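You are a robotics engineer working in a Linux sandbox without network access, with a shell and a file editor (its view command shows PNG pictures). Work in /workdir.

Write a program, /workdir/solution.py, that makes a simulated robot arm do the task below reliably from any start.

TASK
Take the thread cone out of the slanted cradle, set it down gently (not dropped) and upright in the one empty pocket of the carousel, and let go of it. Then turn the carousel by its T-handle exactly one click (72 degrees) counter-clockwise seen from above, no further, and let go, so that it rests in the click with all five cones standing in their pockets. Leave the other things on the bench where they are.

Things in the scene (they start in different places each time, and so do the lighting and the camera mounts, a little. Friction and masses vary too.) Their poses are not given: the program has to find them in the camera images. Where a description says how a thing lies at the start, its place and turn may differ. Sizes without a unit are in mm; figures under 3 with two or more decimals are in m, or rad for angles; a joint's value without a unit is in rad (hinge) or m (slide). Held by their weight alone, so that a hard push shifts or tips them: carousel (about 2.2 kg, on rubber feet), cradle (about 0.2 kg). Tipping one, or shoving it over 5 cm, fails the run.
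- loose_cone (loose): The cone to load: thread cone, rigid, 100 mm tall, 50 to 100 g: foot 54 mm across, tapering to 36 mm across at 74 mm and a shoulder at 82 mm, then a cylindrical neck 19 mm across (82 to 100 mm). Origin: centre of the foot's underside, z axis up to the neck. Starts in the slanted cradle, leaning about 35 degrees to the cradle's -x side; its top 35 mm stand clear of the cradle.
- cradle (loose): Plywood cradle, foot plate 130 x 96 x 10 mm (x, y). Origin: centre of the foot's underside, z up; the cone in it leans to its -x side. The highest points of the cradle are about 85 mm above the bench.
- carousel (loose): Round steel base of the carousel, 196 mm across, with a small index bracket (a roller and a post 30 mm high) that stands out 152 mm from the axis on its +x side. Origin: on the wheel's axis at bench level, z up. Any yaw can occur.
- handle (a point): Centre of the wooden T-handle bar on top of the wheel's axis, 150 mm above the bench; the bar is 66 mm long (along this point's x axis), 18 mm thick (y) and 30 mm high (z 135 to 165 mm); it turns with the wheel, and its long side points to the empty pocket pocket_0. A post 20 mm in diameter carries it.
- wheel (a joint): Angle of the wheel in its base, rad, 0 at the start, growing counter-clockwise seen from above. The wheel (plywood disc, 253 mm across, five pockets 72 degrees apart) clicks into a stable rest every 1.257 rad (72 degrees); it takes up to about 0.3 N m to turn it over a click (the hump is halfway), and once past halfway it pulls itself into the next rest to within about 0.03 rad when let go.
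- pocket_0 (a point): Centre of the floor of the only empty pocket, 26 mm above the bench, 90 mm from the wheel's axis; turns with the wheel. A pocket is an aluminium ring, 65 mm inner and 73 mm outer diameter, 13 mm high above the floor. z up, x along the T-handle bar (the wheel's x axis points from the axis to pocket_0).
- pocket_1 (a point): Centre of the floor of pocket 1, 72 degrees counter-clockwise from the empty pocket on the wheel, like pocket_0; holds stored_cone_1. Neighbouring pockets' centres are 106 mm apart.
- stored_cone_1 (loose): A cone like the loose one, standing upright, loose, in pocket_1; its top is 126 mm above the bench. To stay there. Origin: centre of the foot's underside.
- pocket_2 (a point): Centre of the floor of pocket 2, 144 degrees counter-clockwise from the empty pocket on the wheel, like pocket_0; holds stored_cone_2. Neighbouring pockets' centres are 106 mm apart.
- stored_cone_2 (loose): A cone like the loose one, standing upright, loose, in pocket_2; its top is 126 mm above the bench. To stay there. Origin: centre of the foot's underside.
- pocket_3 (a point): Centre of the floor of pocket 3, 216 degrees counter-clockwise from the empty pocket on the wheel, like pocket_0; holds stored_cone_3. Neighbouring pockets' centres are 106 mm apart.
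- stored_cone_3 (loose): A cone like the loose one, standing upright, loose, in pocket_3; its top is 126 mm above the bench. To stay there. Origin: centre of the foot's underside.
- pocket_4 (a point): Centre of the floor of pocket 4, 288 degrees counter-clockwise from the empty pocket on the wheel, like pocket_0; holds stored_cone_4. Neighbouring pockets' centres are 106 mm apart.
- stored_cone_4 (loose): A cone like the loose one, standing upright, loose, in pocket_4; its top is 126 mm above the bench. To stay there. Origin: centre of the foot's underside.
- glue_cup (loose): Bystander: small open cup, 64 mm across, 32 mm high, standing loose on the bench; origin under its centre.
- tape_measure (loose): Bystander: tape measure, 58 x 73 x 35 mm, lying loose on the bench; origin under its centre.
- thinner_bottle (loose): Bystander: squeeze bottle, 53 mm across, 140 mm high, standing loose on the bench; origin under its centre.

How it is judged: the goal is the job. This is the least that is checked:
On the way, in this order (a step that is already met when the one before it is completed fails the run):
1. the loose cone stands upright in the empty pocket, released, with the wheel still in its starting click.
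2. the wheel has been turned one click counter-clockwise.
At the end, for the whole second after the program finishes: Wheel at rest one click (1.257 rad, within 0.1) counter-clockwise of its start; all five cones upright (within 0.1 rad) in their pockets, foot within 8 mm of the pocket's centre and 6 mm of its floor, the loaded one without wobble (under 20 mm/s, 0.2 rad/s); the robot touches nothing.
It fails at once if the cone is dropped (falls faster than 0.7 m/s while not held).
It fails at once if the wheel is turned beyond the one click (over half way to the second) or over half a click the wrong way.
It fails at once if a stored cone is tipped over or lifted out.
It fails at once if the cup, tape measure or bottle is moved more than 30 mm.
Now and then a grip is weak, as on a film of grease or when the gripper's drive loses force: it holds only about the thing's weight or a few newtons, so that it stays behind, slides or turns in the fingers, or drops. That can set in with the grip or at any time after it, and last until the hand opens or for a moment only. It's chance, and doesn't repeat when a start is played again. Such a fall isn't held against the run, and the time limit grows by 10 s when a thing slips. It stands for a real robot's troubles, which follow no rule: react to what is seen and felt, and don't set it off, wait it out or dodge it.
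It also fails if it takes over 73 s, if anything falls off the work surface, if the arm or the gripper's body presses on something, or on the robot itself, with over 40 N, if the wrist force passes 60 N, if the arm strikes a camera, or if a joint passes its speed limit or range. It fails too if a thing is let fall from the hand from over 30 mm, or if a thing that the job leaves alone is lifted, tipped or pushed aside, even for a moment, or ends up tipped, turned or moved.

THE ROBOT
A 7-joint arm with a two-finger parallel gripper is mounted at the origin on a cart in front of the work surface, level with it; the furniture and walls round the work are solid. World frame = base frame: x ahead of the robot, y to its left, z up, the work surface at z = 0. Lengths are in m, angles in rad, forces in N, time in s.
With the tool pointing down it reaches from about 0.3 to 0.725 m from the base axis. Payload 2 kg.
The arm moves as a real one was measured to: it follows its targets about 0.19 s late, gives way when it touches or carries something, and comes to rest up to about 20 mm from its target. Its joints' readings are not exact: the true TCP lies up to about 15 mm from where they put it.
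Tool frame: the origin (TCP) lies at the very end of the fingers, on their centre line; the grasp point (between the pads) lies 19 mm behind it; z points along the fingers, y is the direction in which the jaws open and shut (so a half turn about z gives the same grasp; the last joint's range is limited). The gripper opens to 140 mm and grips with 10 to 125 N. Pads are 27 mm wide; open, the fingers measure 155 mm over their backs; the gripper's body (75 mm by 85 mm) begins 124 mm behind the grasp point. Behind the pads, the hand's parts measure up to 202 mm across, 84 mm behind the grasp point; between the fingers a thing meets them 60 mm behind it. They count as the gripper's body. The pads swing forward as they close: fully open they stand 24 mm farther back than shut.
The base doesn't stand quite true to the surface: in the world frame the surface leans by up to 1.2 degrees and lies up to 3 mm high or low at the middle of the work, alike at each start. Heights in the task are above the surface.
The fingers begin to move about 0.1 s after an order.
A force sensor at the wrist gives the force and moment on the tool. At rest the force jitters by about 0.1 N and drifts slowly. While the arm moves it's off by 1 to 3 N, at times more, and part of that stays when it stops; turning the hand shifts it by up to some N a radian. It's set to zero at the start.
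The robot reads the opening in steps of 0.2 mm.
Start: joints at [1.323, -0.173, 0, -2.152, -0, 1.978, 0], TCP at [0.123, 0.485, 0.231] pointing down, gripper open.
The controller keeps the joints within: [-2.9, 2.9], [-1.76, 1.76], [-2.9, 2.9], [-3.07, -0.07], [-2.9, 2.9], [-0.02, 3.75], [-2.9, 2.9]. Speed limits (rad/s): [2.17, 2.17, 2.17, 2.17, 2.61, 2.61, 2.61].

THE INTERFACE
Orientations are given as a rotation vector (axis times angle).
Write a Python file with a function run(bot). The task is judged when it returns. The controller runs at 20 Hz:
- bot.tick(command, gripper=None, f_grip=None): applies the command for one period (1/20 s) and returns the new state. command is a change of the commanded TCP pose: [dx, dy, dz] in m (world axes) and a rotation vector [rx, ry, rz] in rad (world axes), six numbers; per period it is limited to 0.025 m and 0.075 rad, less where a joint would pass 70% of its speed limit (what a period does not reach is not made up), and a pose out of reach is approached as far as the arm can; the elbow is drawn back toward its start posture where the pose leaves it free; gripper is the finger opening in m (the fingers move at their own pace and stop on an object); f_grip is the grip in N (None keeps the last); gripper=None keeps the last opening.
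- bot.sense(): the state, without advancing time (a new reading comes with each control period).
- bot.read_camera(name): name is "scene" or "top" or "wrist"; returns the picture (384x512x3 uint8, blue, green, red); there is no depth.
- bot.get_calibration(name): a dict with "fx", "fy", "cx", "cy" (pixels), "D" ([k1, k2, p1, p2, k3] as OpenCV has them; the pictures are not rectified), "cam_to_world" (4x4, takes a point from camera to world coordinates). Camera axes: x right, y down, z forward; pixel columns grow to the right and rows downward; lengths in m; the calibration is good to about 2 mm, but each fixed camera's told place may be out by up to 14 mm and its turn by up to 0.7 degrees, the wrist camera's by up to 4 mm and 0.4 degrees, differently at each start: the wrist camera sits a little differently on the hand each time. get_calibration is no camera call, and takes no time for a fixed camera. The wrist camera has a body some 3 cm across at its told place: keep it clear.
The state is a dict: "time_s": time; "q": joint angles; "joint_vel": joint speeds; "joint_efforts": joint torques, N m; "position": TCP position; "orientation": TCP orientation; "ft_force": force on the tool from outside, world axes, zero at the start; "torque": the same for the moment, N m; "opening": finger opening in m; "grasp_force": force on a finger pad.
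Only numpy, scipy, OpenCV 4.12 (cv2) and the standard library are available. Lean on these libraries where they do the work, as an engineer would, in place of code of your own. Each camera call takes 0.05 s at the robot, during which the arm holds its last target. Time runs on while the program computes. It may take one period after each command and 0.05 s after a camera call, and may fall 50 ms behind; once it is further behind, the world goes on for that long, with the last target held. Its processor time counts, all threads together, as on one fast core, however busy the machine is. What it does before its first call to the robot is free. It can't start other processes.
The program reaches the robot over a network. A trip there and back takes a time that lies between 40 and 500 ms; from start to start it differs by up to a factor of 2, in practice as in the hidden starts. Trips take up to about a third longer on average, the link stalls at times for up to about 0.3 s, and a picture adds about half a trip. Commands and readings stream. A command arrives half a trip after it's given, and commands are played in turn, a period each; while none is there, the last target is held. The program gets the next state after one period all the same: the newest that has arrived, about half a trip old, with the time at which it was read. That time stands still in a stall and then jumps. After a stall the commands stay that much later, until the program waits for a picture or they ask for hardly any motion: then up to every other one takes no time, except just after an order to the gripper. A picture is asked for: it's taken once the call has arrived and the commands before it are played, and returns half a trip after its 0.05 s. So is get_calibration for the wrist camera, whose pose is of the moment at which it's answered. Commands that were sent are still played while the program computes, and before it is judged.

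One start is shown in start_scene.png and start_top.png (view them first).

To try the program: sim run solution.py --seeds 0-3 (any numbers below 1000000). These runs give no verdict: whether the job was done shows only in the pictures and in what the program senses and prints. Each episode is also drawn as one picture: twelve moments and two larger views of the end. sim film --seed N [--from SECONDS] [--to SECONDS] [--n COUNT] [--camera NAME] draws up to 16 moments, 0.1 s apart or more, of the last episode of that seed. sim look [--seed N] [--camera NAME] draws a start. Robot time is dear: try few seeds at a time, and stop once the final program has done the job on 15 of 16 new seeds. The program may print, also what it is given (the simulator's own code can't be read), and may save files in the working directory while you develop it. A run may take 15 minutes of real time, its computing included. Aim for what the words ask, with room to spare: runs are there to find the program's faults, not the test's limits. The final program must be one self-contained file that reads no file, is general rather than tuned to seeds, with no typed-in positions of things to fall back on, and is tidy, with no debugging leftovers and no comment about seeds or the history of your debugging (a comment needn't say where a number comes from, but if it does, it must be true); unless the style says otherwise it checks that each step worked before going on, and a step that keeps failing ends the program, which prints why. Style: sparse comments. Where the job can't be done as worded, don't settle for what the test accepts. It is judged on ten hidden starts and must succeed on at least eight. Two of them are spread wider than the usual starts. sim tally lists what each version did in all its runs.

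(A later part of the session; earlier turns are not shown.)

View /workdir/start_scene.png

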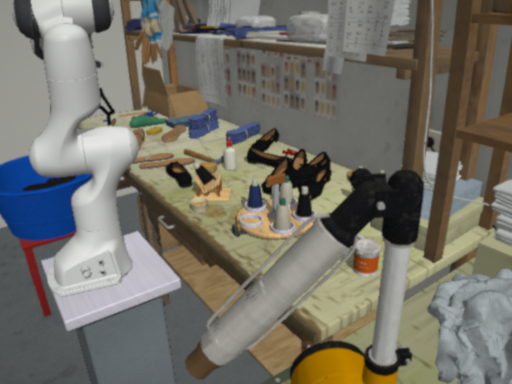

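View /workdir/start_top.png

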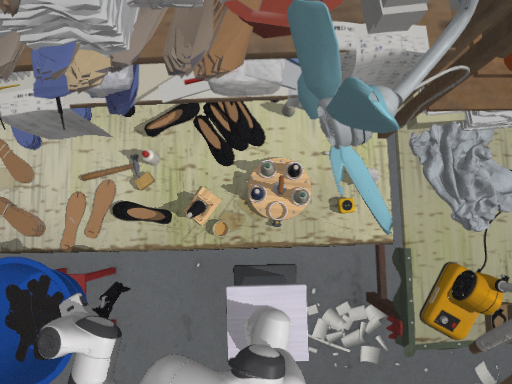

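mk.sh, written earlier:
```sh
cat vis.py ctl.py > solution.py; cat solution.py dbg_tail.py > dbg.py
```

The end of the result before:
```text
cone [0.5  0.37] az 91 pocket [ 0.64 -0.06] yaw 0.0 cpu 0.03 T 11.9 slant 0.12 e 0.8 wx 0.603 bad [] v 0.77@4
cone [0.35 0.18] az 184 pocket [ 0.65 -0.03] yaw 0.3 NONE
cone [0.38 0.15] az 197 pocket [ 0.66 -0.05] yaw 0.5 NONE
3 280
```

```bash
cd /workdir; sim run dbg.py --seeds 20 | cut -c1-170; sed -n '1,40p;/^def pointing_down/,$p' solution.py; awk 'length>120' solution.py
```

```text
seed 20: ran (36.58 s, 0.61 s of it while the program computed)
  peaks (forces smoothed over 0.04 s; joint_speed as a share of its limit): {'wrist_N': 6.12, 'joint_speed': 0.37}
  printed:
      0.0 v0 finger_m q=1.00 p=[121.5 481.4 229.9] d=[-0.4 -0.2  3.2] dax=0.0 lean=179.4 yaw=1.327 rel=[-0.3 -0.3 -3.2] [0. 0.]
      3.3 v2 cone_mod q=1.00 p=[401.2 188.7 125.1] d=[-0.2 -1.3  3.1] dax=1.3 lean=35.6 yaw=-3.141 
      6.8 v3 cone_mod q=1.00 p=[398.2 191.1 123.8] d=[-3.   2.4 -1.3] dax=0.6 lean=35.3 yaw=-3.142 
     10.6 jaws 0.000 -> 0.0158 g39 F [-0.4 -0.6 -0.2] -> [-0.  -0.5 -0.6] err [-0.2  0.5 -1.2 -0.7  3.1 -0.1] q [ 0.73 -0.53 -0.37 -2.9  -0.32  2.72 -2.  ]
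     15.9 v4 carousel q=0.97 p=[526.7 -90.5   4.8] d=[1.7 0.5 4.8] dax=1.8 lean=1.8 yaw=0.138 
     15.9 v4 cone_mod q=0.70 p=[607.9 -79.3 277.3] d=[ 1.9  0.3 -0.4] dax=0.4 lean=0.3 yaw=0.714 rel=[ 1.3 -0.1  0.4] [20.6 -0.3]
     18.5 v5 carousel q=0.85 p=[525.3 -87.7   3.5] d=[-1.4  2.8 -1.3] dax=0.2 lean=1.5 yaw=0.142 
     18.5 v5 cone_mod q=0.70 p=[610.9 -77.6 151.7] d=[ 0.3 -0.1 -0.5] dax=0.2 lean=1.7 yaw=0.714 rel=[1.3 0.1 0.9] [20.7 -0.1]
     21.9 v6 cone_mod q=0.60 p=[615.2 -75.2 119.7] d=[ 0.7  0.2 -0.8] dax=0.6 lean=1.8 yaw=0.711 rel=[ 1.7 -0.   1.9] [21.2 -0.2]
          seat [ 4.1 -1.2  0.8] tilt 0.3
     22.4 jaws 0.050 -> 0.0499 g0 F [-1.  -0.2  4.2] -> [ 0.3 -0.1  0.1] err [  2.8  -0.6   2.   -0.1 -13.7  -1.6] q [-0.11  0.02 -0.04 -2.4   0.34  2.79 -0.6 ]
     24.7 v7 carousel q=0.91 p=[527.  -89.2   3.1] d=[ 1.7 -1.5 -0.4] dax=0.3 lean=1.8 yaw=0.129 
     24.7 v7 cone_mod q=0.85 p=[614.8 -78.1 120. ] d=[-0.4 -3.   0.3] dax=1.2 lean=2.9 yaw=0.711 
     24.7 v7 cone_mod q=0.88 p=[614.8 -78.1 119.9] d=[-5.   0.2  6.9] dax=3.0 lean=3.0 yaw=-0.000 
          seat [ 3.9 -0.8  1. ] tilt 1.2
     26.7 v8 carousel q=0.94 p=[525.5 -90.5   4.3] d=[ 2.5 -0.3  1.2] dax=1.2 lean=1.2 yaw=0.131 
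     28.9 jaws 0.000 -> 0.0162 g42 F [ 1.  -0.3 -0.2] -> [0.4 0.6 0.7] err [-0.2  0.3 -0.7 -0.   3.1 -2.6] q [-0.16 -0.03 -0.01 -2.21  0.01  2.21 -0.3 ]
     32.8 jaws 0.050 -> 0.0499 g0 F [-1.5  2.4 -1.1] -> [-0.1  0.2 -0.3] err [-0.8  3.  -0.2  4.2  5.2  0.8] q [-0.16 -0.02 -0.01 -2.2   0.01  2.2  -1.56]
     35.2 v9 carousel q=0.93 p=[526.3 -89.8   5.3] d=[1.8 1.7 0.9] dax=1.5 lean=1.5 yaw=1.387 
    Done: the cone is loaded and the wheel rests in the next click.
    key 385914 delay 5
seed 20 drawn, picture: /workdir/pics/film_21_20.png
1 run
from collections import deque
from itertools import product

import cv2
import numpy as np
from numpy.lib.stride_tricks import sliding_window_view
from scipy.optimize import least_squares
from scipy.spatial.transform import Rotation as Rot

cv2.setNumThreads(1)

UP = np.array([0.0, 0.0, 1.0])
CLICK = 2 * np.pi / 5
POCKET_RADIUS, FLOOR_Z, RING_Z, RING_IN, RING_OUT = 0.090, 0.026, 0.039, 0.0325, 0.0365
CONE_GRIP = 0.087
HANDLE_GRIP = 0.143
# A cone's postures: (lean, height of its neck).
IN_CRADLE = (np.radians(35), 0.122)
LYING = (np.radians(97), 0.016)
IN_POCKET = [(0, FLOOR_Z + CONE_GRIP), (0.25, FLOOR_Z + CONE_GRIP)]
ANY_POSTURE = [IN_CRADLE, LYING, (0, CONE_GRIP), *IN_POCKET]
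FALLEN = 1.1
MAP_STEP = 0.003
REACH = np.array([[0.25, -0.45], [0.80, 0.60]])
PERIOD = 0.05
GRIP_FORCE = 40
CARRY_GAP = 0.165
# Above SHELF_Z the wrist's centre line and its camera must stay short of SHELF_X to clear the shelf.
SHELF_X, SHELF_Z = 0.655, 0.44
WRIST_POINTS = np.array([[0, 0, -0.24], [0, 0, -0.35], [0, 0, -0.41], [-0.04, 0, -0.225]])
LINKS = [(0, 0.333, 0), (0, 0, -1), (0, 0.316, 1), (0.0825, 0, 1), (-0.0825, 0.384, -1), (0, 0, 1), (0.088, 0, 1)]
JOINT_STIFFNESS = np.array([40, 30, 50, 25, 35, 25, 10])
FLANGE_STIFFNESS = np.array([400, 400, 400, 15, 15, 15])
JOINT_FRICTION = np.array([1.0, 1.08, 0.55, 0.85, 0.88, 0.63, 0.35])
TOOL_LENGTH = 0.351
LEVER = np.array([1, 1, 1, 0.1, 0.1, 0.1])
LEVEL_ONLY = np.array([1, 1, 0, 1, 1, 1])


class Failure(Exception):
def pointing_down(yaw):
    return spin(yaw) * Rot.from_euler("x", np.pi)


def leaning(azimuth, angle):
    return Rot.from_rotvec(spin(azimuth).apply([0, angle, 0]))


def coordinates(pose):
    """Position, tilt and yaw; the yaw is unwrapped so that interpolation stays in the last joint's range."""
    tilt = swing(-UP, pose.axis)
    yaw = bearing((tilt.inv() * pose.R).apply([1, 0, 0]))
    return np.r_[pose.p, tilt.as_rotvec()[:2], bearing(pose.p) + wrap(yaw - bearing(pose.p))]


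def from_coordinates(c):
    return Pose(c[:3], Rot.from_rotvec([c[3], c[4], 0]) * pointing_down(c[5]))


def nearest_yaw(yaw, preferred):
    return preferred + wrap(2 * (yaw - preferred)) / 2


def kinematics(q):
    """The TCP's pose, and the Jacobians at the TCP and at the flange."""
    R, p, axes, origins = np.eye(3), np.zeros(3), [], []
    for (a, d, twist), angle in zip(LINKS, q):
        c, s = np.cos(angle), np.sin(angle)
        ct, st = np.cos(twist * np.pi / 2), np.sin(twist * np.pi / 2)
        p = p + R @ [a, -d * st, d * ct]
        R = R @ [[c, -s, 0], [s * ct, c * ct, -st], [s * st, c * st, ct]]
        axes.append(R[:, 2])
        origins.append(p)
    tip, flange = (np.c_[np.cross(axes, p + length * axes[-1] - origins), axes].T for length in (TOOL_LENGTH, 0.107))
    return Pose(p + TOOL_LENGTH * axes[-1], Rot.from_matrix(R)), tip, flange


def elbow_drift(q, jacobian, inverse):
    """The joint motion per period with which the controller draws the elbow back."""
    return (np.eye(7) - inverse @ jacobian)[:, 2] * -0.05 * q[2]


def reachable(pose, margin=0.0):
    """Whether the wrist stays a workable distance from the shoulder, within its range and clear of the shelf."""
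    offset = pose.p - TOOL_LENGTH * pose.axis - 0.333 * UP
    along = offset @ pose.axis
    span = np.hypot(np.sqrt(offset @ offset - along ** 2) - 0.088, along)
    wrist = pose.at(WRIST_POINTS)
    return bool(0.23 < span < 0.695 and abs(coordinates(pose)[5] - bearing(pose.p)) < 2.5
                and np.all(wrist[wrist[:, 2] > SHELF_Z, 0] < SHELF_X - margin))


def overhead(point, yaw, height):
    x, y = point[:2] * min(1, 0.68 / np.linalg.norm(point[:2]))
    return Pose([min(x, SHELF_X - 0.035), y, height], pointing_down(yaw))


class Arm:
    """Follows smooth paths and trims away the arm's sag and friction."""

    def __init__(self, bot):
        self.bot = bot
        began = bot.sense()["time_s"]
        self.lens = bot.get_calibration("wrist")
        self.state = bot.sense()
        self.delay = int(np.clip(round((0.19 + self.state["time_s"] - began) / PERIOD), 5, 14))
        self.goal = self.sent = self.pose
        self.past = deque([self.goal] * (self.delay + 4), self.delay + 4)
        self.forces = deque([self.state["ft_force"]], 6)
        self.trim, self.correction, self.drag = np.zeros(6), np.zeros(6), np.zeros(7)
        self.inverse = np.linalg.pinv(kinematics(self.state["q"])[1])
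        self.mount = self.pose.inv() * camera_pose(self.lens)

    @property
    def pose(self):
        return Pose(self.state["position"], Rot.from_rotvec(self.state["orientation"]))

    @property
    def opening(self):
        return self.state["opening"]

    def force(self, count=6):
        return np.mean(list(self.forces)[-count:], axis=0)

    def joints_at(self, goal):
        """Roughly where a move to `goal` would leave the joints."""
        q = self.state["q"]
        for c in np.linspace(coordinates(self.pose), coordinates(goal), 20):
            pose, tip, _ = kinematics(q)
            inverse = np.linalg.pinv(tip, 1e-2)
            q = q + inverse @ from_coordinates(c).minus(pose) + 4 * elbow_drift(q, tip, inverse)
        return q

    def step(self, goal, trimmed=1, **gripper):
        """One period toward `goal`; `trimmed` masks the directions in which the error is integrated."""
        advance = goal.minus(self.goal) + trimmed * self.correction
        self.goal = goal
        self.past.append(goal)
        self.trim += trimmed * self.correction
        _, tip, flange = kinematics(self.state["q"])
        self.inverse = np.linalg.pinv(tip, 1e-2)
        elbow = elbow_drift(self.state["q"], tip, self.inverse)
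        self.drag = (self.drag + (self.inverse @ advance + elbow) / 0.001).clip(-1, 1)
        stiffness = np.diag(JOINT_STIFFNESS) + flange.T @ (FLANGE_STIFFNESS[:, None] * flange)
        lead = self.trim + tip @ np.linalg.solve(stiffness, 0.95 * JOINT_FRICTION * self.drag)
        command = goal.moved(lead[:3], lead[3:]).minus(self.sent)
        command /= max(1, np.linalg.norm(command[:3]) / 0.0245, np.linalg.norm(command[3:]) / 0.074)
        self.sent = self.sent.moved(command[:3], command[3:])
        before, self.state = self.state, self.bot.tick(command, **gripper)
        self.correction = np.zeros(6)
        if self.state["time_s"] > before["time_s"]:
            self.forces.append(self.state["ft_force"])
            pose = self.pose
            error = min((self.past[k].minus(pose) for k in range(5)), key=lambda e: np.linalg.norm(e * LEVER))
            pace = np.linalg.norm(self.past[6].minus(self.past[0]) * LEVER) / (6 * PERIOD)
            gain = 0.4 / self.delay / (1 + (pace / 0.05) ** 2)
            self.correction = gain * error.clip(-0.008 / LEVER, 0.008 / LEVER)

    def move(self, *goals, speed=0.45, rate=1.25, until=None, trimmed=1):
        """Pass through the goals with rounded corners; returns whether `until` stopped the move."""
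        start = coordinates(self.goal)
        legs = np.diff([start] + [coordinates(goal) for goal in goals], axis=0)
        distance, angle = (np.linalg.norm(part, axis=1) for part in (legs[:, :3], legs[:, 3:]))
        times = np.max([1.5 * distance / speed, 1.5 * angle / rate, np.sqrt(5 * distance + 1.5 * angle) + PERIOD], 0)
        begins = np.r_[0, np.cumsum(times[:-1] - 0.4 * np.minimum(times[:-1], times[1:]))]

        def path(t):
            u = ((t - begins) / times).clip(0, 1)
            return from_coordinates(start + (u * u * (3 - 2 * u)) @ legs)

        t = 0
        while t < begins[-1] + times[-1]:
            joint_speed = np.abs(self.inverse @ path(t + PERIOD).minus(self.goal)).max() / PERIOD
            t += PERIOD / max(1, joint_speed / 1.15)
            self.step(path(t), trimmed)
            if until and until():
                return True
        return False

    def settle(self, tolerance=0.001, until=None):
        calm = 0
        for _ in range(self.delay + (40 if tolerance < 0.002 else 22)):
            before, time = self.pose, self.state["time_s"]
            self.step(self.goal)
            if until and until():
                return True
            if self.state["time_s"] > time:
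                close = np.linalg.norm(self.goal.minus(self.pose) * LEVER) < tolerance
                calm = calm + 1 if close and np.linalg.norm(before.minus(self.pose) * LEVER) < 0.0004 else 0
            if calm >= 2:
                break
        return False

    def wait(self, seconds):
        for _ in range(round(seconds / PERIOD)):
            self.step(self.goal, 0)

    def ease_off(self):
        """Stop pressing down, without lifting."""
        self.goal = self.goal.moved(UP * max(0, self.pose.p[2] - self.goal.p[2] - 0.002))
        self.wait(0.15)

    def set_jaws(self, opening, wait=True):
        self.step(self.goal, 0, gripper=opening, f_grip=GRIP_FORCE)
        start = self.opening
        readings = []
        for _ in range(50 if wait else 0):
            time = self.state["time_s"]
            self.step(self.goal, 0)
            if self.state["time_s"] > time and (abs(self.opening - start) > 0.002 or abs(opening - start) < 0.003):
                readings.append(self.opening)
            if len(readings) >= 4 and np.ptp(readings[-4:]) < 0.0005:
                break

    def look(self, camera="wrist"):
        image = self.bot.read_camera(camera)
        self.state = self.bot.sense()
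        if camera == "wrist":
            return View(image, self.lens, self.pose * self.mount)
        calibration = self.bot.get_calibration(camera)
        return View(image, calibration, camera_pose(calibration))

    def calibrate_mount(self):
        """Correct the wrist camera's place on the hand from where it sees the open fingers."""
        view = self.look()
        seen, quality = fit(view, finger_model, self.pose, [0.004] * 3 + [1e-4, 1e-4, 0.005], (9, 4, 2))
        if quality > 0.7:
            self.mount = seen.inv() * view.pose


def camera_pose(calibration):
    matrix = np.asarray(calibration["cam_to_world"])
    return Pose(matrix[:3, 3], Rot.from_matrix(matrix[:3, :3]))


class Job:
    def __init__(self, bot):
        self.arm = Arm(bot)
        self.home = self.arm.pose
        self.arm.calibrate_mount()
        self.first_view = self.arm.look("top")
        self.carousel = search_carousel(self.first_view, REACH, empty=True)
        self.candidates = search_cone(self.first_view, REACH, [IN_CRADLE], self.off_carousel, 12)
        self.cone = self.cradle = None

    def off_carousel(self, point):
        return np.linalg.norm((point - self.carousel.p)[:2]) > 0.135

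    def lost(self):
        return self.arm.opening < 0.008

    def grip(self):
        """Close the fingers, and close them afresh if they come up short of force."""
        arm = self.arm
        arm.set_jaws(0)
        for _ in range(2):
            if self.lost() or arm.state["grasp_force"] > 0.4 * GRIP_FORCE:
                break
            print("The grip is weak; gripping again.")
            arm.set_jaws(arm.opening + 0.02)
            arm.set_jaws(0)

    def resistance(self, limit):
        rest = self.arm.force()
        return lambda: np.linalg.norm(self.arm.force(2) - rest) > limit

    def measure_carousel(self, view, guess=None):
        """Fit the carousel from `guess`, or else from the rings, taking the wheel to be in its known click."""
        if guess is not None:
            carousel, quality = fit(view, carousel_model, guess, [0.005] * 3 + [0.01, 0.01, 0.02])
        if guess is None or quality < 0.6:
            yaw = (guess or self.carousel).yaw
            guess = search_carousel(view, around(self.carousel.p, 0.19), self.carousel.p[2])
            guess = guess.moved(0, np.round(wrap(yaw - guess.yaw) / CLICK) * CLICK * UP)
            carousel, quality = fit(view, carousel_model, guess, [0.02] * 3 + [0.03, 0.03, 0.1])
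        if quality < 0.45:
            raise Failure("the carousel can't be made out")
        self.carousel = carousel

    def measure_cone(self, view, postures, radius):
        """Fit the cone where it is thought to be, or else within `radius` of there."""
        def refine(guess):
            return fit(view, cone_model, guess, [0.02] * 3 + [0.2, 0.2, 1e-4], (7, 4, 2, 2))

        fits = [refine(self.cone)]
        if fits[0][1] < 0.9:
            near = self.cone.at(FOOT / 2)
            fits += map(refine, search_cone(view, around(near, radius + 0.05), postures,
                                            lambda spot: np.linalg.norm((spot - near)[:2]) < radius, 2))
        self.cone, quality = max(fits, key=lambda result: result[1])
        if quality < 0.6:
            self.cone = None
            raise Mishap("the cone isn't where it was expected")

    def measure_held(self, view, held):
        """The cone's pose in the hand; it may have slid along the fingers or turned between them."""
        prior = self.arm.pose * held
        jaw_axis = self.arm.pose.R.apply([0, 1, 0])
        fits = []
        for turn in (0, -0.15, 0.15, -0.3, 0.3, -0.5, 0.5):
            fits.append(fit(view, cone_model, prior.moved(0, turn * jaw_axis), [0.004] * 3 + [0.08, 0.08, 1e-4]))
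            if fits[-1][1] > 0.58:
                break
        cone, quality = max(fits, key=lambda result: result[1])
        return self.arm.pose.inv() * cone if quality > 0.5 else held

    def seat_error(self):
        """The foot's offset from the centre of the pocket's floor, and the cone's tilt."""
        cone = self.carousel.inv() * self.cone
        return cone.at(FOOT) - POCKETS[0], angle_between(cone.axis, UP)

    def seated(self):
        offset, tilt = self.seat_error()
        return np.linalg.norm(offset[:2]) < 0.008 and tilt < 0.1

    def search_bench(self):
        """Clear the top camera's view and find the cone among the spots that have turned dark."""
        self.arm.move(self.home, speed=0.6)
        self.arm.wait(0.5)
        view = self.arm.look("top")
        darkened = cv2.GaussianBlur(self.first_view.light - view.light, (0, 0), 2)

        def plausible(spot):
            return (sample(darkened, view.project(spot[None])[None])[0, 0] > 0.15
                    or np.linalg.norm((spot - self.cradle)[:2]) < 0.05)

        guesses = search_cone(view, REACH, ANY_POSTURE, plausible, 4)
        if not guesses:
            raise Mishap("the cone can't be seen on the bench")
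        self.cone = guesses[0]

    def jaw_yaw(self):
        """Tangential on the carousel, across a lying cone, in the plane of the lean for a leaning one."""
        lean, outward = angle_between(self.cone.axis, UP), bearing(self.cone.p)
        if not self.off_carousel(self.cone.p):
            return self.hand_yaw()
        if lean < 0.3:
            return outward + np.clip(coordinates(self.arm.goal)[5] - outward, -1, 1)
        if lean > FALLEN:
            footward = wrap(bearing(-self.cone.axis) - outward)
            return outward + (footward if abs(footward) < 2.5 else wrap(footward + np.pi))
        return nearest_yaw(bearing(self.cone.axis) + np.pi / 2, outward)

    def survey(self, postures):
        yaw = self.jaw_yaw()
        self.arm.set_jaws(0.14, wait=False)
        self.arm.move(overhead(self.cone.p + spin(yaw).apply([0.035, 0, 0]), yaw, 0.23))
        self.arm.settle(0.01)
        view = self.arm.look()
        self.measure_cone(view, postures, 0.075)
        if not self.off_carousel(self.cone.at(FOOT / 2)):
            self.measure_carousel(view)

    def plan_hold(self):
        """The cone's pose in the hand and the hand's yaw at the pocket; slanted only if reach demands it."""
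        axis, R = self.cone.axis, pointing_down(self.jaw_yaw())
        if not self.off_carousel(self.cone.p):
            inward = self.carousel.R.apply([-1, 0, 0])
            grasp = Pose(self.cone.p, swing(UP, axis - max(axis @ inward, 0) * inward) * R)
            return grasp.inv() * self.cone, self.hand_yaw()
        rolls = np.radians([0, 30, -30, 60, -60, 90, -90, 120, -120, 150, -150, 180])
        for slant, flip, roll in product((0, 0.12, 0.24, 0.36), (0, np.pi), rolls):
            for sign in (1, -1) if slant else (1,):
                grasp = Pose(self.cone.p, swing(UP, axis) * spin(roll) * R * Rot.from_euler("y", sign * slant))
                held, yaw = grasp.inv() * self.cone, self.hand_yaw() + flip
                if (all(reachable(grasp.moved(back * axis)) for back in (0, 0.07))
                        and all(reachable(self.over_pocket(held, yaw, gap), 0.015) for gap in (0, CARRY_GAP))
                        and abs(self.arm.joints_at(grasp)[6]) < 2.5):
                    return held, yaw
        raise Failure("the cone or the pocket is out of reach")

    def approach(self, grasp, direction, opening, back=0.045):
        """Close in on `grasp()`, measuring the cone again on the way."""
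        arm = self.arm
        arm.set_jaws(opening, wait=False)
        arm.move(grasp().moved(back * direction))
        arm.settle(0.004)
        self.cone, quality = fit(arm.look(), cone_model, self.cone, [0.006] * 3 + [0.04, 0.04, 1e-4], (8, 4, 2))
        if quality < 0.55:
            raise Mishap("the cone has moved")
        blocked = self.resistance(7)
        if arm.move(grasp(), speed=0.07, until=blocked) or arm.settle(until=blocked):
            raise Mishap("the fingers met something on the way to the cone")

    def pick(self, held):
        arm = self.arm
        self.approach(lambda: self.cone * held.inv(), self.cone.axis, 0.05)
        self.grip()
        if not 0.010 < arm.opening < 0.0205:
            raise Mishap("the fingers didn't close on the neck")
        held = arm.pose.inv() * self.cone
        way_out = self.cone.axis if self.off_carousel(self.cone.p) else UP
        if arm.move(arm.goal.moved(0.06 * way_out + 0.012 * UP), speed=0.12, until=self.lost):
            raise Mishap("the cone stayed behind")
        return held

    def hand_yaw(self):
        """Jaws across the handle's bar, with room left in the last joint for the click."""
        return nearest_yaw(self.carousel.yaw, bearing(self.carousel.p) - 0.45)

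    def over_pocket(self, held, yaw, gap):
        """The hand's pose that holds the cone upright, `gap` above the pocket's floor."""
        R = swing(pointing_down(yaw).apply(held.axis), self.carousel.axis) * pointing_down(yaw)
        return Pose(self.carousel.at(POCKETS[0] + gap * UP) - R.apply(held.at(FOOT)), R)

    def carry(self, *goals, speed=0.45, tolerance=0.001):
        if self.arm.move(*goals, speed=speed, until=self.lost) or self.arm.settle(tolerance, until=self.lost):
            raise Mishap("the cone slipped out of the fingers")

    def place(self, held, yaw):
        arm = self.arm
        self.cone = None
        above = self.over_pocket(held, yaw, CARRY_GAP)
        self.carry(overhead(arm.goal.p, coordinates(arm.goal)[5], above.p[2]), above, tolerance=0.01)
        view = arm.look()
        self.measure_carousel(view)
        held = self.measure_held(view, held)
        self.cone = self.carousel * Pose(POCKETS[0] - FOOT, spin(0))
        for _ in range(3):
            self.carry(self.over_pocket(held, yaw, 0.03), speed=0.2, tolerance=0.003)
            view = arm.look()
            self.measure_carousel(view, self.carousel)
            held = self.measure_held(view, held)
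            self.carry(self.over_pocket(held, yaw, 0.02), speed=0.1, tolerance=0.0012)
            rest = arm.force()

            def landed():
                return (arm.force(2) - rest)[2] > 2 or self.lost()

            arm.move(self.over_pocket(held, yaw, -0.012), speed=0.028, until=landed, trimmed=LEVEL_ONLY)
            arm.wait(0.35)
            if self.lost():
                raise Mishap("the cone slipped out over the pocket")
            arm.ease_off()
            held = self.measure_held(arm.look(), held)
            self.cone = arm.pose * held
            if self.seated() and self.seat_error()[0][2] < 0.007:
                arm.set_jaws(0.05)
                return
            print("The cone didn't land squarely in the pocket; lifting it again.")
        raise Failure("the cone won't go into the pocket")

    def plan_stand_up(self):
        """The hand's orientation to take a lying cone, and its pose when it sets the cone on its foot."""
        neck_side, spot = bearing(self.cone.axis), self.cone.at(FOOT + 0.03 * UP)
        plans = []
        for slant, flip, side in product((0.6, 0.35, 0.1), (0, 1), np.radians([-130, -115, -100, 100, 115, 130])):
            taking = leaning(neck_side, slant) * pointing_down(neck_side + np.pi * (1 - flip))
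            grasp = Pose(self.cone.at(TAPER), taking)
            # Let go within its tipping angle, the cone rights itself.
            tilt = angle_between(self.cone.axis, UP) - slant
            left = np.clip(tilt - 1.1, 0, 0.35)
            azimuth = bearing(spot) + side
            R = leaning(azimuth, tilt - left) * pointing_down(azimuth + np.pi * flip)
            foot = np.r_[spot[:2], self.carousel.p[2] + 0.027 * np.sin(left)]
            setting = Pose(foot - R.apply((grasp.inv() * self.cone).at(FOOT)), R)
            poses = [pose.moved(lift * UP) for pose in (grasp, setting) for lift in (0, 0.13)]
            hand = np.array([pose.p - back * pose.axis for pose in (grasp, setting) for back in (0.05, 0.1, 0.2)])
            to_carousel, to_cradle = (np.linalg.norm((hand - p)[:, :2], axis=1) for p in (self.carousel.p, self.cradle))
            if to_carousel.min() > 0.17 and all(map(reachable, poses)):
                turning = np.abs(np.diff([coordinates(pose)[5] for pose in (self.arm.goal, grasp, setting)])).sum()
                crowding = np.sum((0.09 - to_cradle[hand[:, 2] < 0.13]).clip(0))
                plans.append((turning + 4 * flip - 6 * slant + 100 * crowding, taking, setting))
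        if not plans or not self.off_carousel(spot):
            raise Failure("the cone lies where it can't be stood up")
        return min(plans, key=lambda plan: plan[0])[1:]

    def stand_up(self):
        arm = self.arm
        taking, setting = self.plan_stand_up()
        self.approach(lambda: Pose(self.cone.at(TAPER) - 0.004 * UP, taking), UP, 0.054, 0.07)
        self.grip()
        self.cone = None
        self.carry(arm.goal.moved(0.13 * UP), setting.moved(0.13 * UP), setting.moved(0.02 * UP), tolerance=0.004)
        arm.move(setting.moved(-0.02 * UP), speed=0.035, until=self.resistance(2.5), trimmed=LEVEL_ONLY)
        arm.wait(0.35)
        arm.ease_off()
        arm.set_jaws(0.075)
        self.cone = Pose(np.r_[setting.p[:2], CONE_GRIP], spin(0))
        arm.move(arm.goal.moved(0.13 * UP), speed=0.3)

    def at_handle(self, back):
        R = swing(UP, self.carousel.axis) * pointing_down(self.hand_yaw())
        return Pose(self.carousel.at((HANDLE_GRIP + back) * UP), R)

    def inspect(self):
        arm = self.arm
        arm.move(arm.goal.moved(max(0, 0.22 - arm.goal.p[2]) * UP), speed=0.25)
        arm.settle(0.005)
        view = arm.look()
        self.measure_carousel(view, self.carousel)
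        self.measure_cone(view, IN_POCKET, 0.055)
        if not self.seated():
            raise Mishap("the cone doesn't stand upright in the pocket")

    def recover(self, mishap):
        print(f"Recovering: {mishap}.")
        arm = self.arm
        arm.wait(0.3)
        if arm.goal.p[2] < 0.2:
            arm.set_jaws(max(0.05, arm.opening + 0.01))
            clear = arm.goal.moved(-0.05 * arm.goal.axis)
            arm.move(clear, overhead(clear.p, coordinates(clear)[5], 0.24), speed=0.3)

    def load(self):
        for _ in range(6):
            try:
                if self.cradle is None:
                    self.cone = self.candidates.pop(0)
                    self.survey([IN_CRADLE])
                    self.cradle = self.cone.at(FOOT / 2)
                else:
                    if self.cone is None:
                        self.search_bench()
                    self.survey(ANY_POSTURE)
                if angle_between(self.cone.axis, UP) > FALLEN:
                    self.stand_up()
                    continue
                if not self.seated():
                    held, yaw = self.plan_hold()
                    self.place(self.pick(held), yaw)
                self.inspect()
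                return
            except Mishap as mishap:
                self.recover(mishap)
        raise Failure("the cone couldn't be loaded")

    def angle_left(self, target):
        self.arm.settle(0.004)
        view = self.arm.look()
        self.measure_carousel(view, search_carousel(view, around(self.carousel.p, 0.19), self.carousel.p[2]))
        angle = wrap(target - self.carousel.yaw)
        if not -0.4 * CLICK < angle < 1.4 * CLICK:
            raise Mishap("the handle points in an unexpected direction")
        return angle

    def twist(self, angle):
        arm = self.arm
        blocked = self.resistance(10)
        if arm.move(self.at_handle(0), speed=0.1, until=blocked) or arm.settle(0.0015, until=blocked):
            raise Mishap("the fingers met something on the way to the handle")
        self.grip()
        if not 0.010 < arm.opening < 0.024:
            raise Mishap("the fingers didn't close on the handle")
        if arm.move(arm.goal.moved(0, angle * self.carousel.axis), rate=0.7, until=self.resistance(15), trimmed=0):
            raise Mishap("the wheel resists")
        arm.wait(0.6)
        arm.set_jaws(max(0.05, arm.opening + 0.02))
        arm.move(arm.goal.moved(0.085 * UP), speed=0.2)

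    def turn(self):
        target = self.carousel.yaw + CLICK
        for _ in range(4):
            try:
                self.arm.set_jaws(0.05, wait=False)
                self.arm.move(self.at_handle(0.075))
                angle = self.angle_left(target)
                if abs(angle) > 0.06:
                    self.twist(angle)
                    if abs(self.angle_left(target)) > 0.06:
                        raise Mishap("the wheel isn't in the next click")
                return
            except Mishap as mishap:
                self.recover(mishap)
        raise Failure("the wheel couldn't be turned")


def run(bot):
    try:
        job = Job(bot)
        job.load()
        job.turn()
        print("Done: the cone is loaded and the wheel rests in the next click.")
    except Failure as failure:
        print(f"Stopped: {failure}.")
```

```bash
cd /workdir; cat > t9.py <<'E'
from solution import *
import pickle,sys
np.set_printoptions(precision=1,suppress=True,linewidth=220)
P=lambda a:Pose(a[0],Rot.from_rotvec(a[1]))
for k in sys.argv[1:]:
    D=pickle.load(open(f'data/r_{k}.pkl','rb'));F={(i,n[:3]):P(po) for i,n,pr,po,q in D['fits'] if q>.55}
    T=lambda s:Pose(s['position'],Rot.from_rotvec(s['orientation']))
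    s5,s6=D['views'][5][3],D['views'][6][3];held=T(s5).inv()*F[5,'con'];print(k)
    out=[]
    for g,tr,s,nm in D['ticks']:
        if s5['time_s']<s['time_s']<s6['time_s']:
            o=((F[5,'car'].inv()*T(s)*held).at(FOOT)-POCKETS[0])*1000;out.append(f"{nm[0]}{o}F{s['ft_force'][2]:.0f}")
    print(' '.join(out[::4]))
E
python3 t9.py 385914 382916 376198 361465 351083
```

```text
385914
m[-0.2 -2.3 31.9]F-1 m[-0.2 -2.3 31.7]F-0 s[ 0.3 -2.  28.6]F-0 s[-0.8  0.3 20.4]F-1 s[-1.2  0.3 18.8]F-0 s[-0.7 -0.6 19.1]F-1 m[-0.2 -0.8 19.5]F-0 m[ 0.5 -1.  20.2]F-0 m[ 0.5 -0.5 19.5]F-1 m[ 0.4  0.2 16.5]F-1 m[-0.   0.6 11.8]F-1 m[-0.2  0.7  6.8]F-0 m[0.7 0.2 2. ]F1 w[ 2.7 -0.2  1.6]F3 w[ 4.1 -0.9  1.5]F4
382916
m[ 1.8 -0.7 32.1]F-1 m[ 1.8 -0.6 32.1]F-1 s[ 0.6 -0.2 29.2]F-0 s[-0.8 -1.1 22.5]F-1 s[-0.9 -1.7 21. ]F-1 s[-0.4 -1.1 21.5]F-1 s[ 0.  -0.1 22. ]F-1 s[ 0.3  0.1 21.4]F-1 m[ 0.4  0.1 20.7]F-1 m[ 0.4  0.  20.1]F-1 m[ 0.4  0.2 19.5]F-1 m[ 0.5  0.3 17.4]F-1 m[ 0.4  0.1 13.1]F-1 m[ 0.4 -0.1  8.1]F-0 m[ 0.3 -0.2  2.5]F-1 w[-0.5  2.1  1.9]F4 w[-0.3  3.4  1.8]F5 w[-0.3  3.6  1.8]F5
376198
m[-1.2 -2.2 27.4]F-1 m[-1.1 -2.2 27.4]F-1 s[-0.2 -2.  26.4]F-1 s[-0.3  1.3 20.8]F-1 s[-0.5  1.6 20.2]F-1 s[-0.5  1.5 20.2]F-1 s[-0.3  1.  20.6]F-1 m[-0.2  0.5 20.7]F-0 m[-0.   0.2 20.5]F-1 m[-0.1 -0.  20.1]F-1 m[ 0.4 -1.3 18.1]F-0 m[ 0.3 -1.3 13.6]F-0 m[ 0.2 -1.   8.4]F-1 m[ 0.  -0.7  2.8]F-1 w[ 0.6 -1.8  1.2]F3 w[ 0.9 -2.7  1.1]F5
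361465
m[ 2.9 -0.  30.2]F-1 m[ 2.8  0.1 30.8]F-1 s[ 0.7 -0.1 27.2]F-1 s[ 0.7 -1.9 21.5]F-1 s[ 1.3 -1.9 21. ]F-1 s[ 1.2 -1.1 21.5]F-1 s[ 0.4 -0.2 21.4]F-1 m[-0.1  0.2 20.8]F-1 m[-0.3  0.3 20.3]F-1 m[-0.4  0.3 19.6]F-0 m[-0.7  0.4 17.6]F-0 m[-0.7  0.3 16.6]F-1 m[-0.1 -0.2  9.4]F-0 m[-0.4  0.1  6.7]F-1 m[-0.3 -0.2  0.9]F-1 w[-0.2  1.1 -0.9]F3 w[-0.3  2.2 -1. ]F6
351083
m[-1.6 -2.5 32.6]F-1 m[-1.7 -2.3 32. ]F-1 s[-0.4 -1.6 27.5]F-1 s[-0.2  0.6 20.7]F-1 m[-0.3  1.  19.7]F-1 m[-0.2  0.3 19.9]F-1 m[-0.3 -0.7 19.8]F-1 m[-0.3 -0.7 17.9]F-1 m[-0.3 -0.4 14.1]F-1 m[-0.3 -0.1  8.6]F-1 m[-0.3  0.1  2.7]F-1 w[ 0.2 -1.   0.8]F3 w[ 0.3 -1.8  0.7]F4 w[ 0.3 -2.   0.7]F4
```

```bash
cd /workdir; python3 - <<'E'
s=open('ctl.py').read()
def rep(a,b):
    global s
    assert a in s,a
    s=s.replace(a,b)
a=s.index('    def ease_off(');b=s.index('    def set_jaws(')
s=s[:a]+'''    def touch_down(self, pose):
        """Lower the load to about `pose` until it is felt to land, then stop pressing without lifting."""
        rest = self.force()

        def landed():
            return (self.force(2) - rest)[2] > 2

        for depth, speed in ((0.004, 0.028), (0.016, 0.014)):
            if self.move(pose.moved(-depth * UP), speed=speed, until=landed, trimmed=LEVEL_ONLY):
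                break
        self.goal = self.goal.moved(UP * max(0, self.pose.p[2] - self.goal.p[2] - 0.002))
        self.wait(0.35)

'''+s[b:]
a=s.index('            rest = arm.force()\n');b=s.index('            held = self.measure_held(arm.look(), held)')
s=s[:a]+'''            arm.touch_down(self.over_pocket(held, yaw, 0))
            if self.lost():
                raise Mishap("the cone slipped out over the pocket")
'''+s[b:]
rep("[0][2] < 0.007","[0][2] < 0.005")
rep('''        arm.move(setting.moved(-0.02 * UP), speed=0.035, until=self.resistance(2.5), trimmed=LEVEL_ONLY)
        arm.wait(0.35)
        arm.ease_off()
''','''        arm.touch_down(setting.moved(-0.004 * UP))
''')
rep('''    def at_handle(self, back):
        R = swing(UP, self.carousel.axis) * pointing_down(self.hand_yaw())
''','''    def at_handle(self, back, near_yaw):
        R = swing(UP, self.carousel.axis) * pointing_down(nearest_yaw(self.carousel.yaw, near_yaw))
''')
rep('''        blocked = self.resistance(10)
        if arm.move(self.at_handle(0), speed''','''        grasp, blocked = self.at_handle(0, arm.goal.yaw), self.resistance(10)
        if arm.move(grasp, speed''')
rep("self.at_handle(0.075)","self.at_handle(0.075, self.hand_yaw())")
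rep('''        self.drag = (self.drag +''','''        # Lead each joint by the deflection that its friction takes in the direction it last had to move.
        self.drag = (self.drag +''')
open('ctl.py','w').write(s)
E
sh mk.sh; sim run dbg.py --seeds 100-101 | cut -c1-170
```

```text
seed 100: ran (32.87 s, 0.69 s of it while the program computed)
  peaks (forces smoothed over 0.04 s; joint_speed as a share of its limit): {'wrist_N': 7.35, 'joint_speed': 0.43}
  printed:
      0.0 v0 finger_m q=1.00 p=[122.4 483.7 228.5] d=[0.5 2.2 1.8] dax=0.0 lean=179.4 yaw=1.319 rel=[ 2.2 -0.  -1.9] [-0. -0.]
      3.8 v2 cone_mod q=1.00 p=[561.3 303.8 130.9] d=[ 0.4 -1.5  8.9] dax=1.5 lean=35.0 yaw=2.618 
      6.3 v3 cone_mod q=1.00 p=[558.1 309.5 129.5] d=[-3.2  5.7 -1.4] dax=1.1 lean=35.6 yaw=2.618 
      9.1 jaws 0.000 -> 0.0158 g39 F [-0.1  0.   0.1] -> [-0.8  0.5  0.6] err [ 0.1  0.3  0.8  0.6 -0.7 -2.8] q [ 0.84  0.17 -0.12 -2.15 -0.86  2.38  0.26]
     13.7 v4 carousel q=0.82 p=[546.7 -75.7   5.2] d=[0.7 0.3 5.2] dax=0.9 lean=0.9 yaw=-2.871 
     13.7 v4 cone_mod q=0.65 p=[ 452.6 -110.6  277. ] d=[ 0.4 -0.4  0.4] dax=0.1 lean=0.1 yaw=1.826 rel=[ 0.2 -0.  -0.1] [-0.1  0.1]
     15.7 v5 carousel q=0.84 p=[547.7 -72.    8.1] d=[0.9 3.8 2.9] dax=0.6 lean=1.5 yaw=-2.866 
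     15.7 v5 cone_mod q=0.66 p=[ 458.8 -100.7  147.3] d=[ 0.  -0.2  0.2] dax=0.1 lean=1.2 yaw=1.826 rel=[ 0.1  0.1 -0.3] [-0.1  0.3]
     19.0 v6 cone_mod q=0.66 p=[458.  -97.3 117.5] d=[ 0. -0.  0.] dax=0.2 lean=1.4 yaw=1.827 rel=[ 0.1  0.1 -0.3] [0.  0.4]
          seat [ 0.4  0.1 -1.1] tilt 0.1
     19.6 jaws 0.050 -> 0.0499 g0 F [-1.   0.1  1.7] -> [-0.3  0.1  0.3] err [-0.2 -0.2  2.2 -0.1 -0.9  0.2] q [-0.14 -0.16 -0.07 -2.46 -0.01  2.32 -0.5 ]
     21.2 v7 carousel q=0.88 p=[544.6 -73.6   1.9] d=[-3.1 -1.6 -6.2] dax=0.5 lean=1.0 yaw=-2.864 
     21.2 v7 cone_mod q=0.93 p=[456.  -99.1 112.8] d=[-2.  -1.8 -4.8] dax=0.2 lean=1.6 yaw=1.827 
          seat [-0.7  0.5 -0.5] tilt 0.6
     23.1 v8 carousel q=0.87 p=[546.6 -75.3   6.2] d=[ 0.1 -0.7  4.4] dax=1.0 lean=1.0 yaw=-2.864 
     25.2 jaws 0.000 -> 0.0162 g42 F [-0.2  0.  -0.2] -> [-0.8  1.4  0.5] err [-0.5 -0.5 -1.1 -0.6  2.1 -2.5] q [-0.15  0.03  0.02 -2.14  0.01  2.19 -0.42]
     29.1 jaws 0.050 -> 0.0499 g0 F [-0.9  2.  -1.2] -> [0.1 0.1 0.3] err [-0.4  1.4 -0.6  2.7  4.6 -1.4] q [-0.15  0.03  0.01 -2.13  0.01  2.17 -1.68]
     31.4 v9 carousel q=0.91 p=[548.  -76.3   6.8] d=[-0.6 -0.1  0.6] dax=1.3 lean=1.3 yaw=-1.609 
    Done: the cone is loaded and the wheel rests in the next click.
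    key 348693 delay 5
seed 101: stopped at 14.62 s: the arm or the gripper's body pressed on something with over 40 N (gripper body/arm wrist3 on shelf_unit_c2) (14.62 s, 0.34 s of it while th
  peaks (forces smoothed over 0.04 s; joint_speed as a share of its limit): {'wrist_N': 40.69, 'joint_speed': 0.33}
  printed:
      0.0 v0 finger_m q=1.00 p=[121.5 483.  229.5] d=[-0.4  1.4  2.8] dax=0.0 lean=179.4 yaw=1.327 rel=[ 1.2 -0.7 -2.8] [0. 0.]
      3.4 v2 cone_mod q=1.00 p=[445.4 239.2 126.4] d=[ 7.3 -2.1  4.4] dax=3.1 lean=34.2 yaw=2.095 
      6.1 v3 cone_mod q=0.99 p=[444.3 243.  124.9] d=[-1.1  3.8 -1.5] dax=0.9 lean=34.7 yaw=2.094 
      8.8 jaws 0.000 -> 0.0158 g39 F [ 0.2 -0.  -0. ] -> [ 0.3 -0.1 -0.6] err [ 0.4 -0.2 -0.6  0.2  0.6  0.5] q [ 0.85  0.06 -0.   -2.26 -0.69  2.07  0.64]
     13.7 v4 carousel q=0.96 p=[ 553.2 -103.4    6. ] d=[ 1.2 -0.4  6. ] dax=1.2 lean=1.2 yaw=0.571 
     13.7 v4 cone_mod q=0.68 p=[634.7 -46.4 281.9] d=[ 0.2 -0.6 -0. ] dax=0.3 lean=0.9 yaw=2.059 rel=[-0.8 -0.1  1.2] [0.1 0.2]
seed 100 drawn, picture: /workdir/pics/film_23_100.png
seed 101 drawn, picture: /workdir/pics/film_23_101.png
2 run
```

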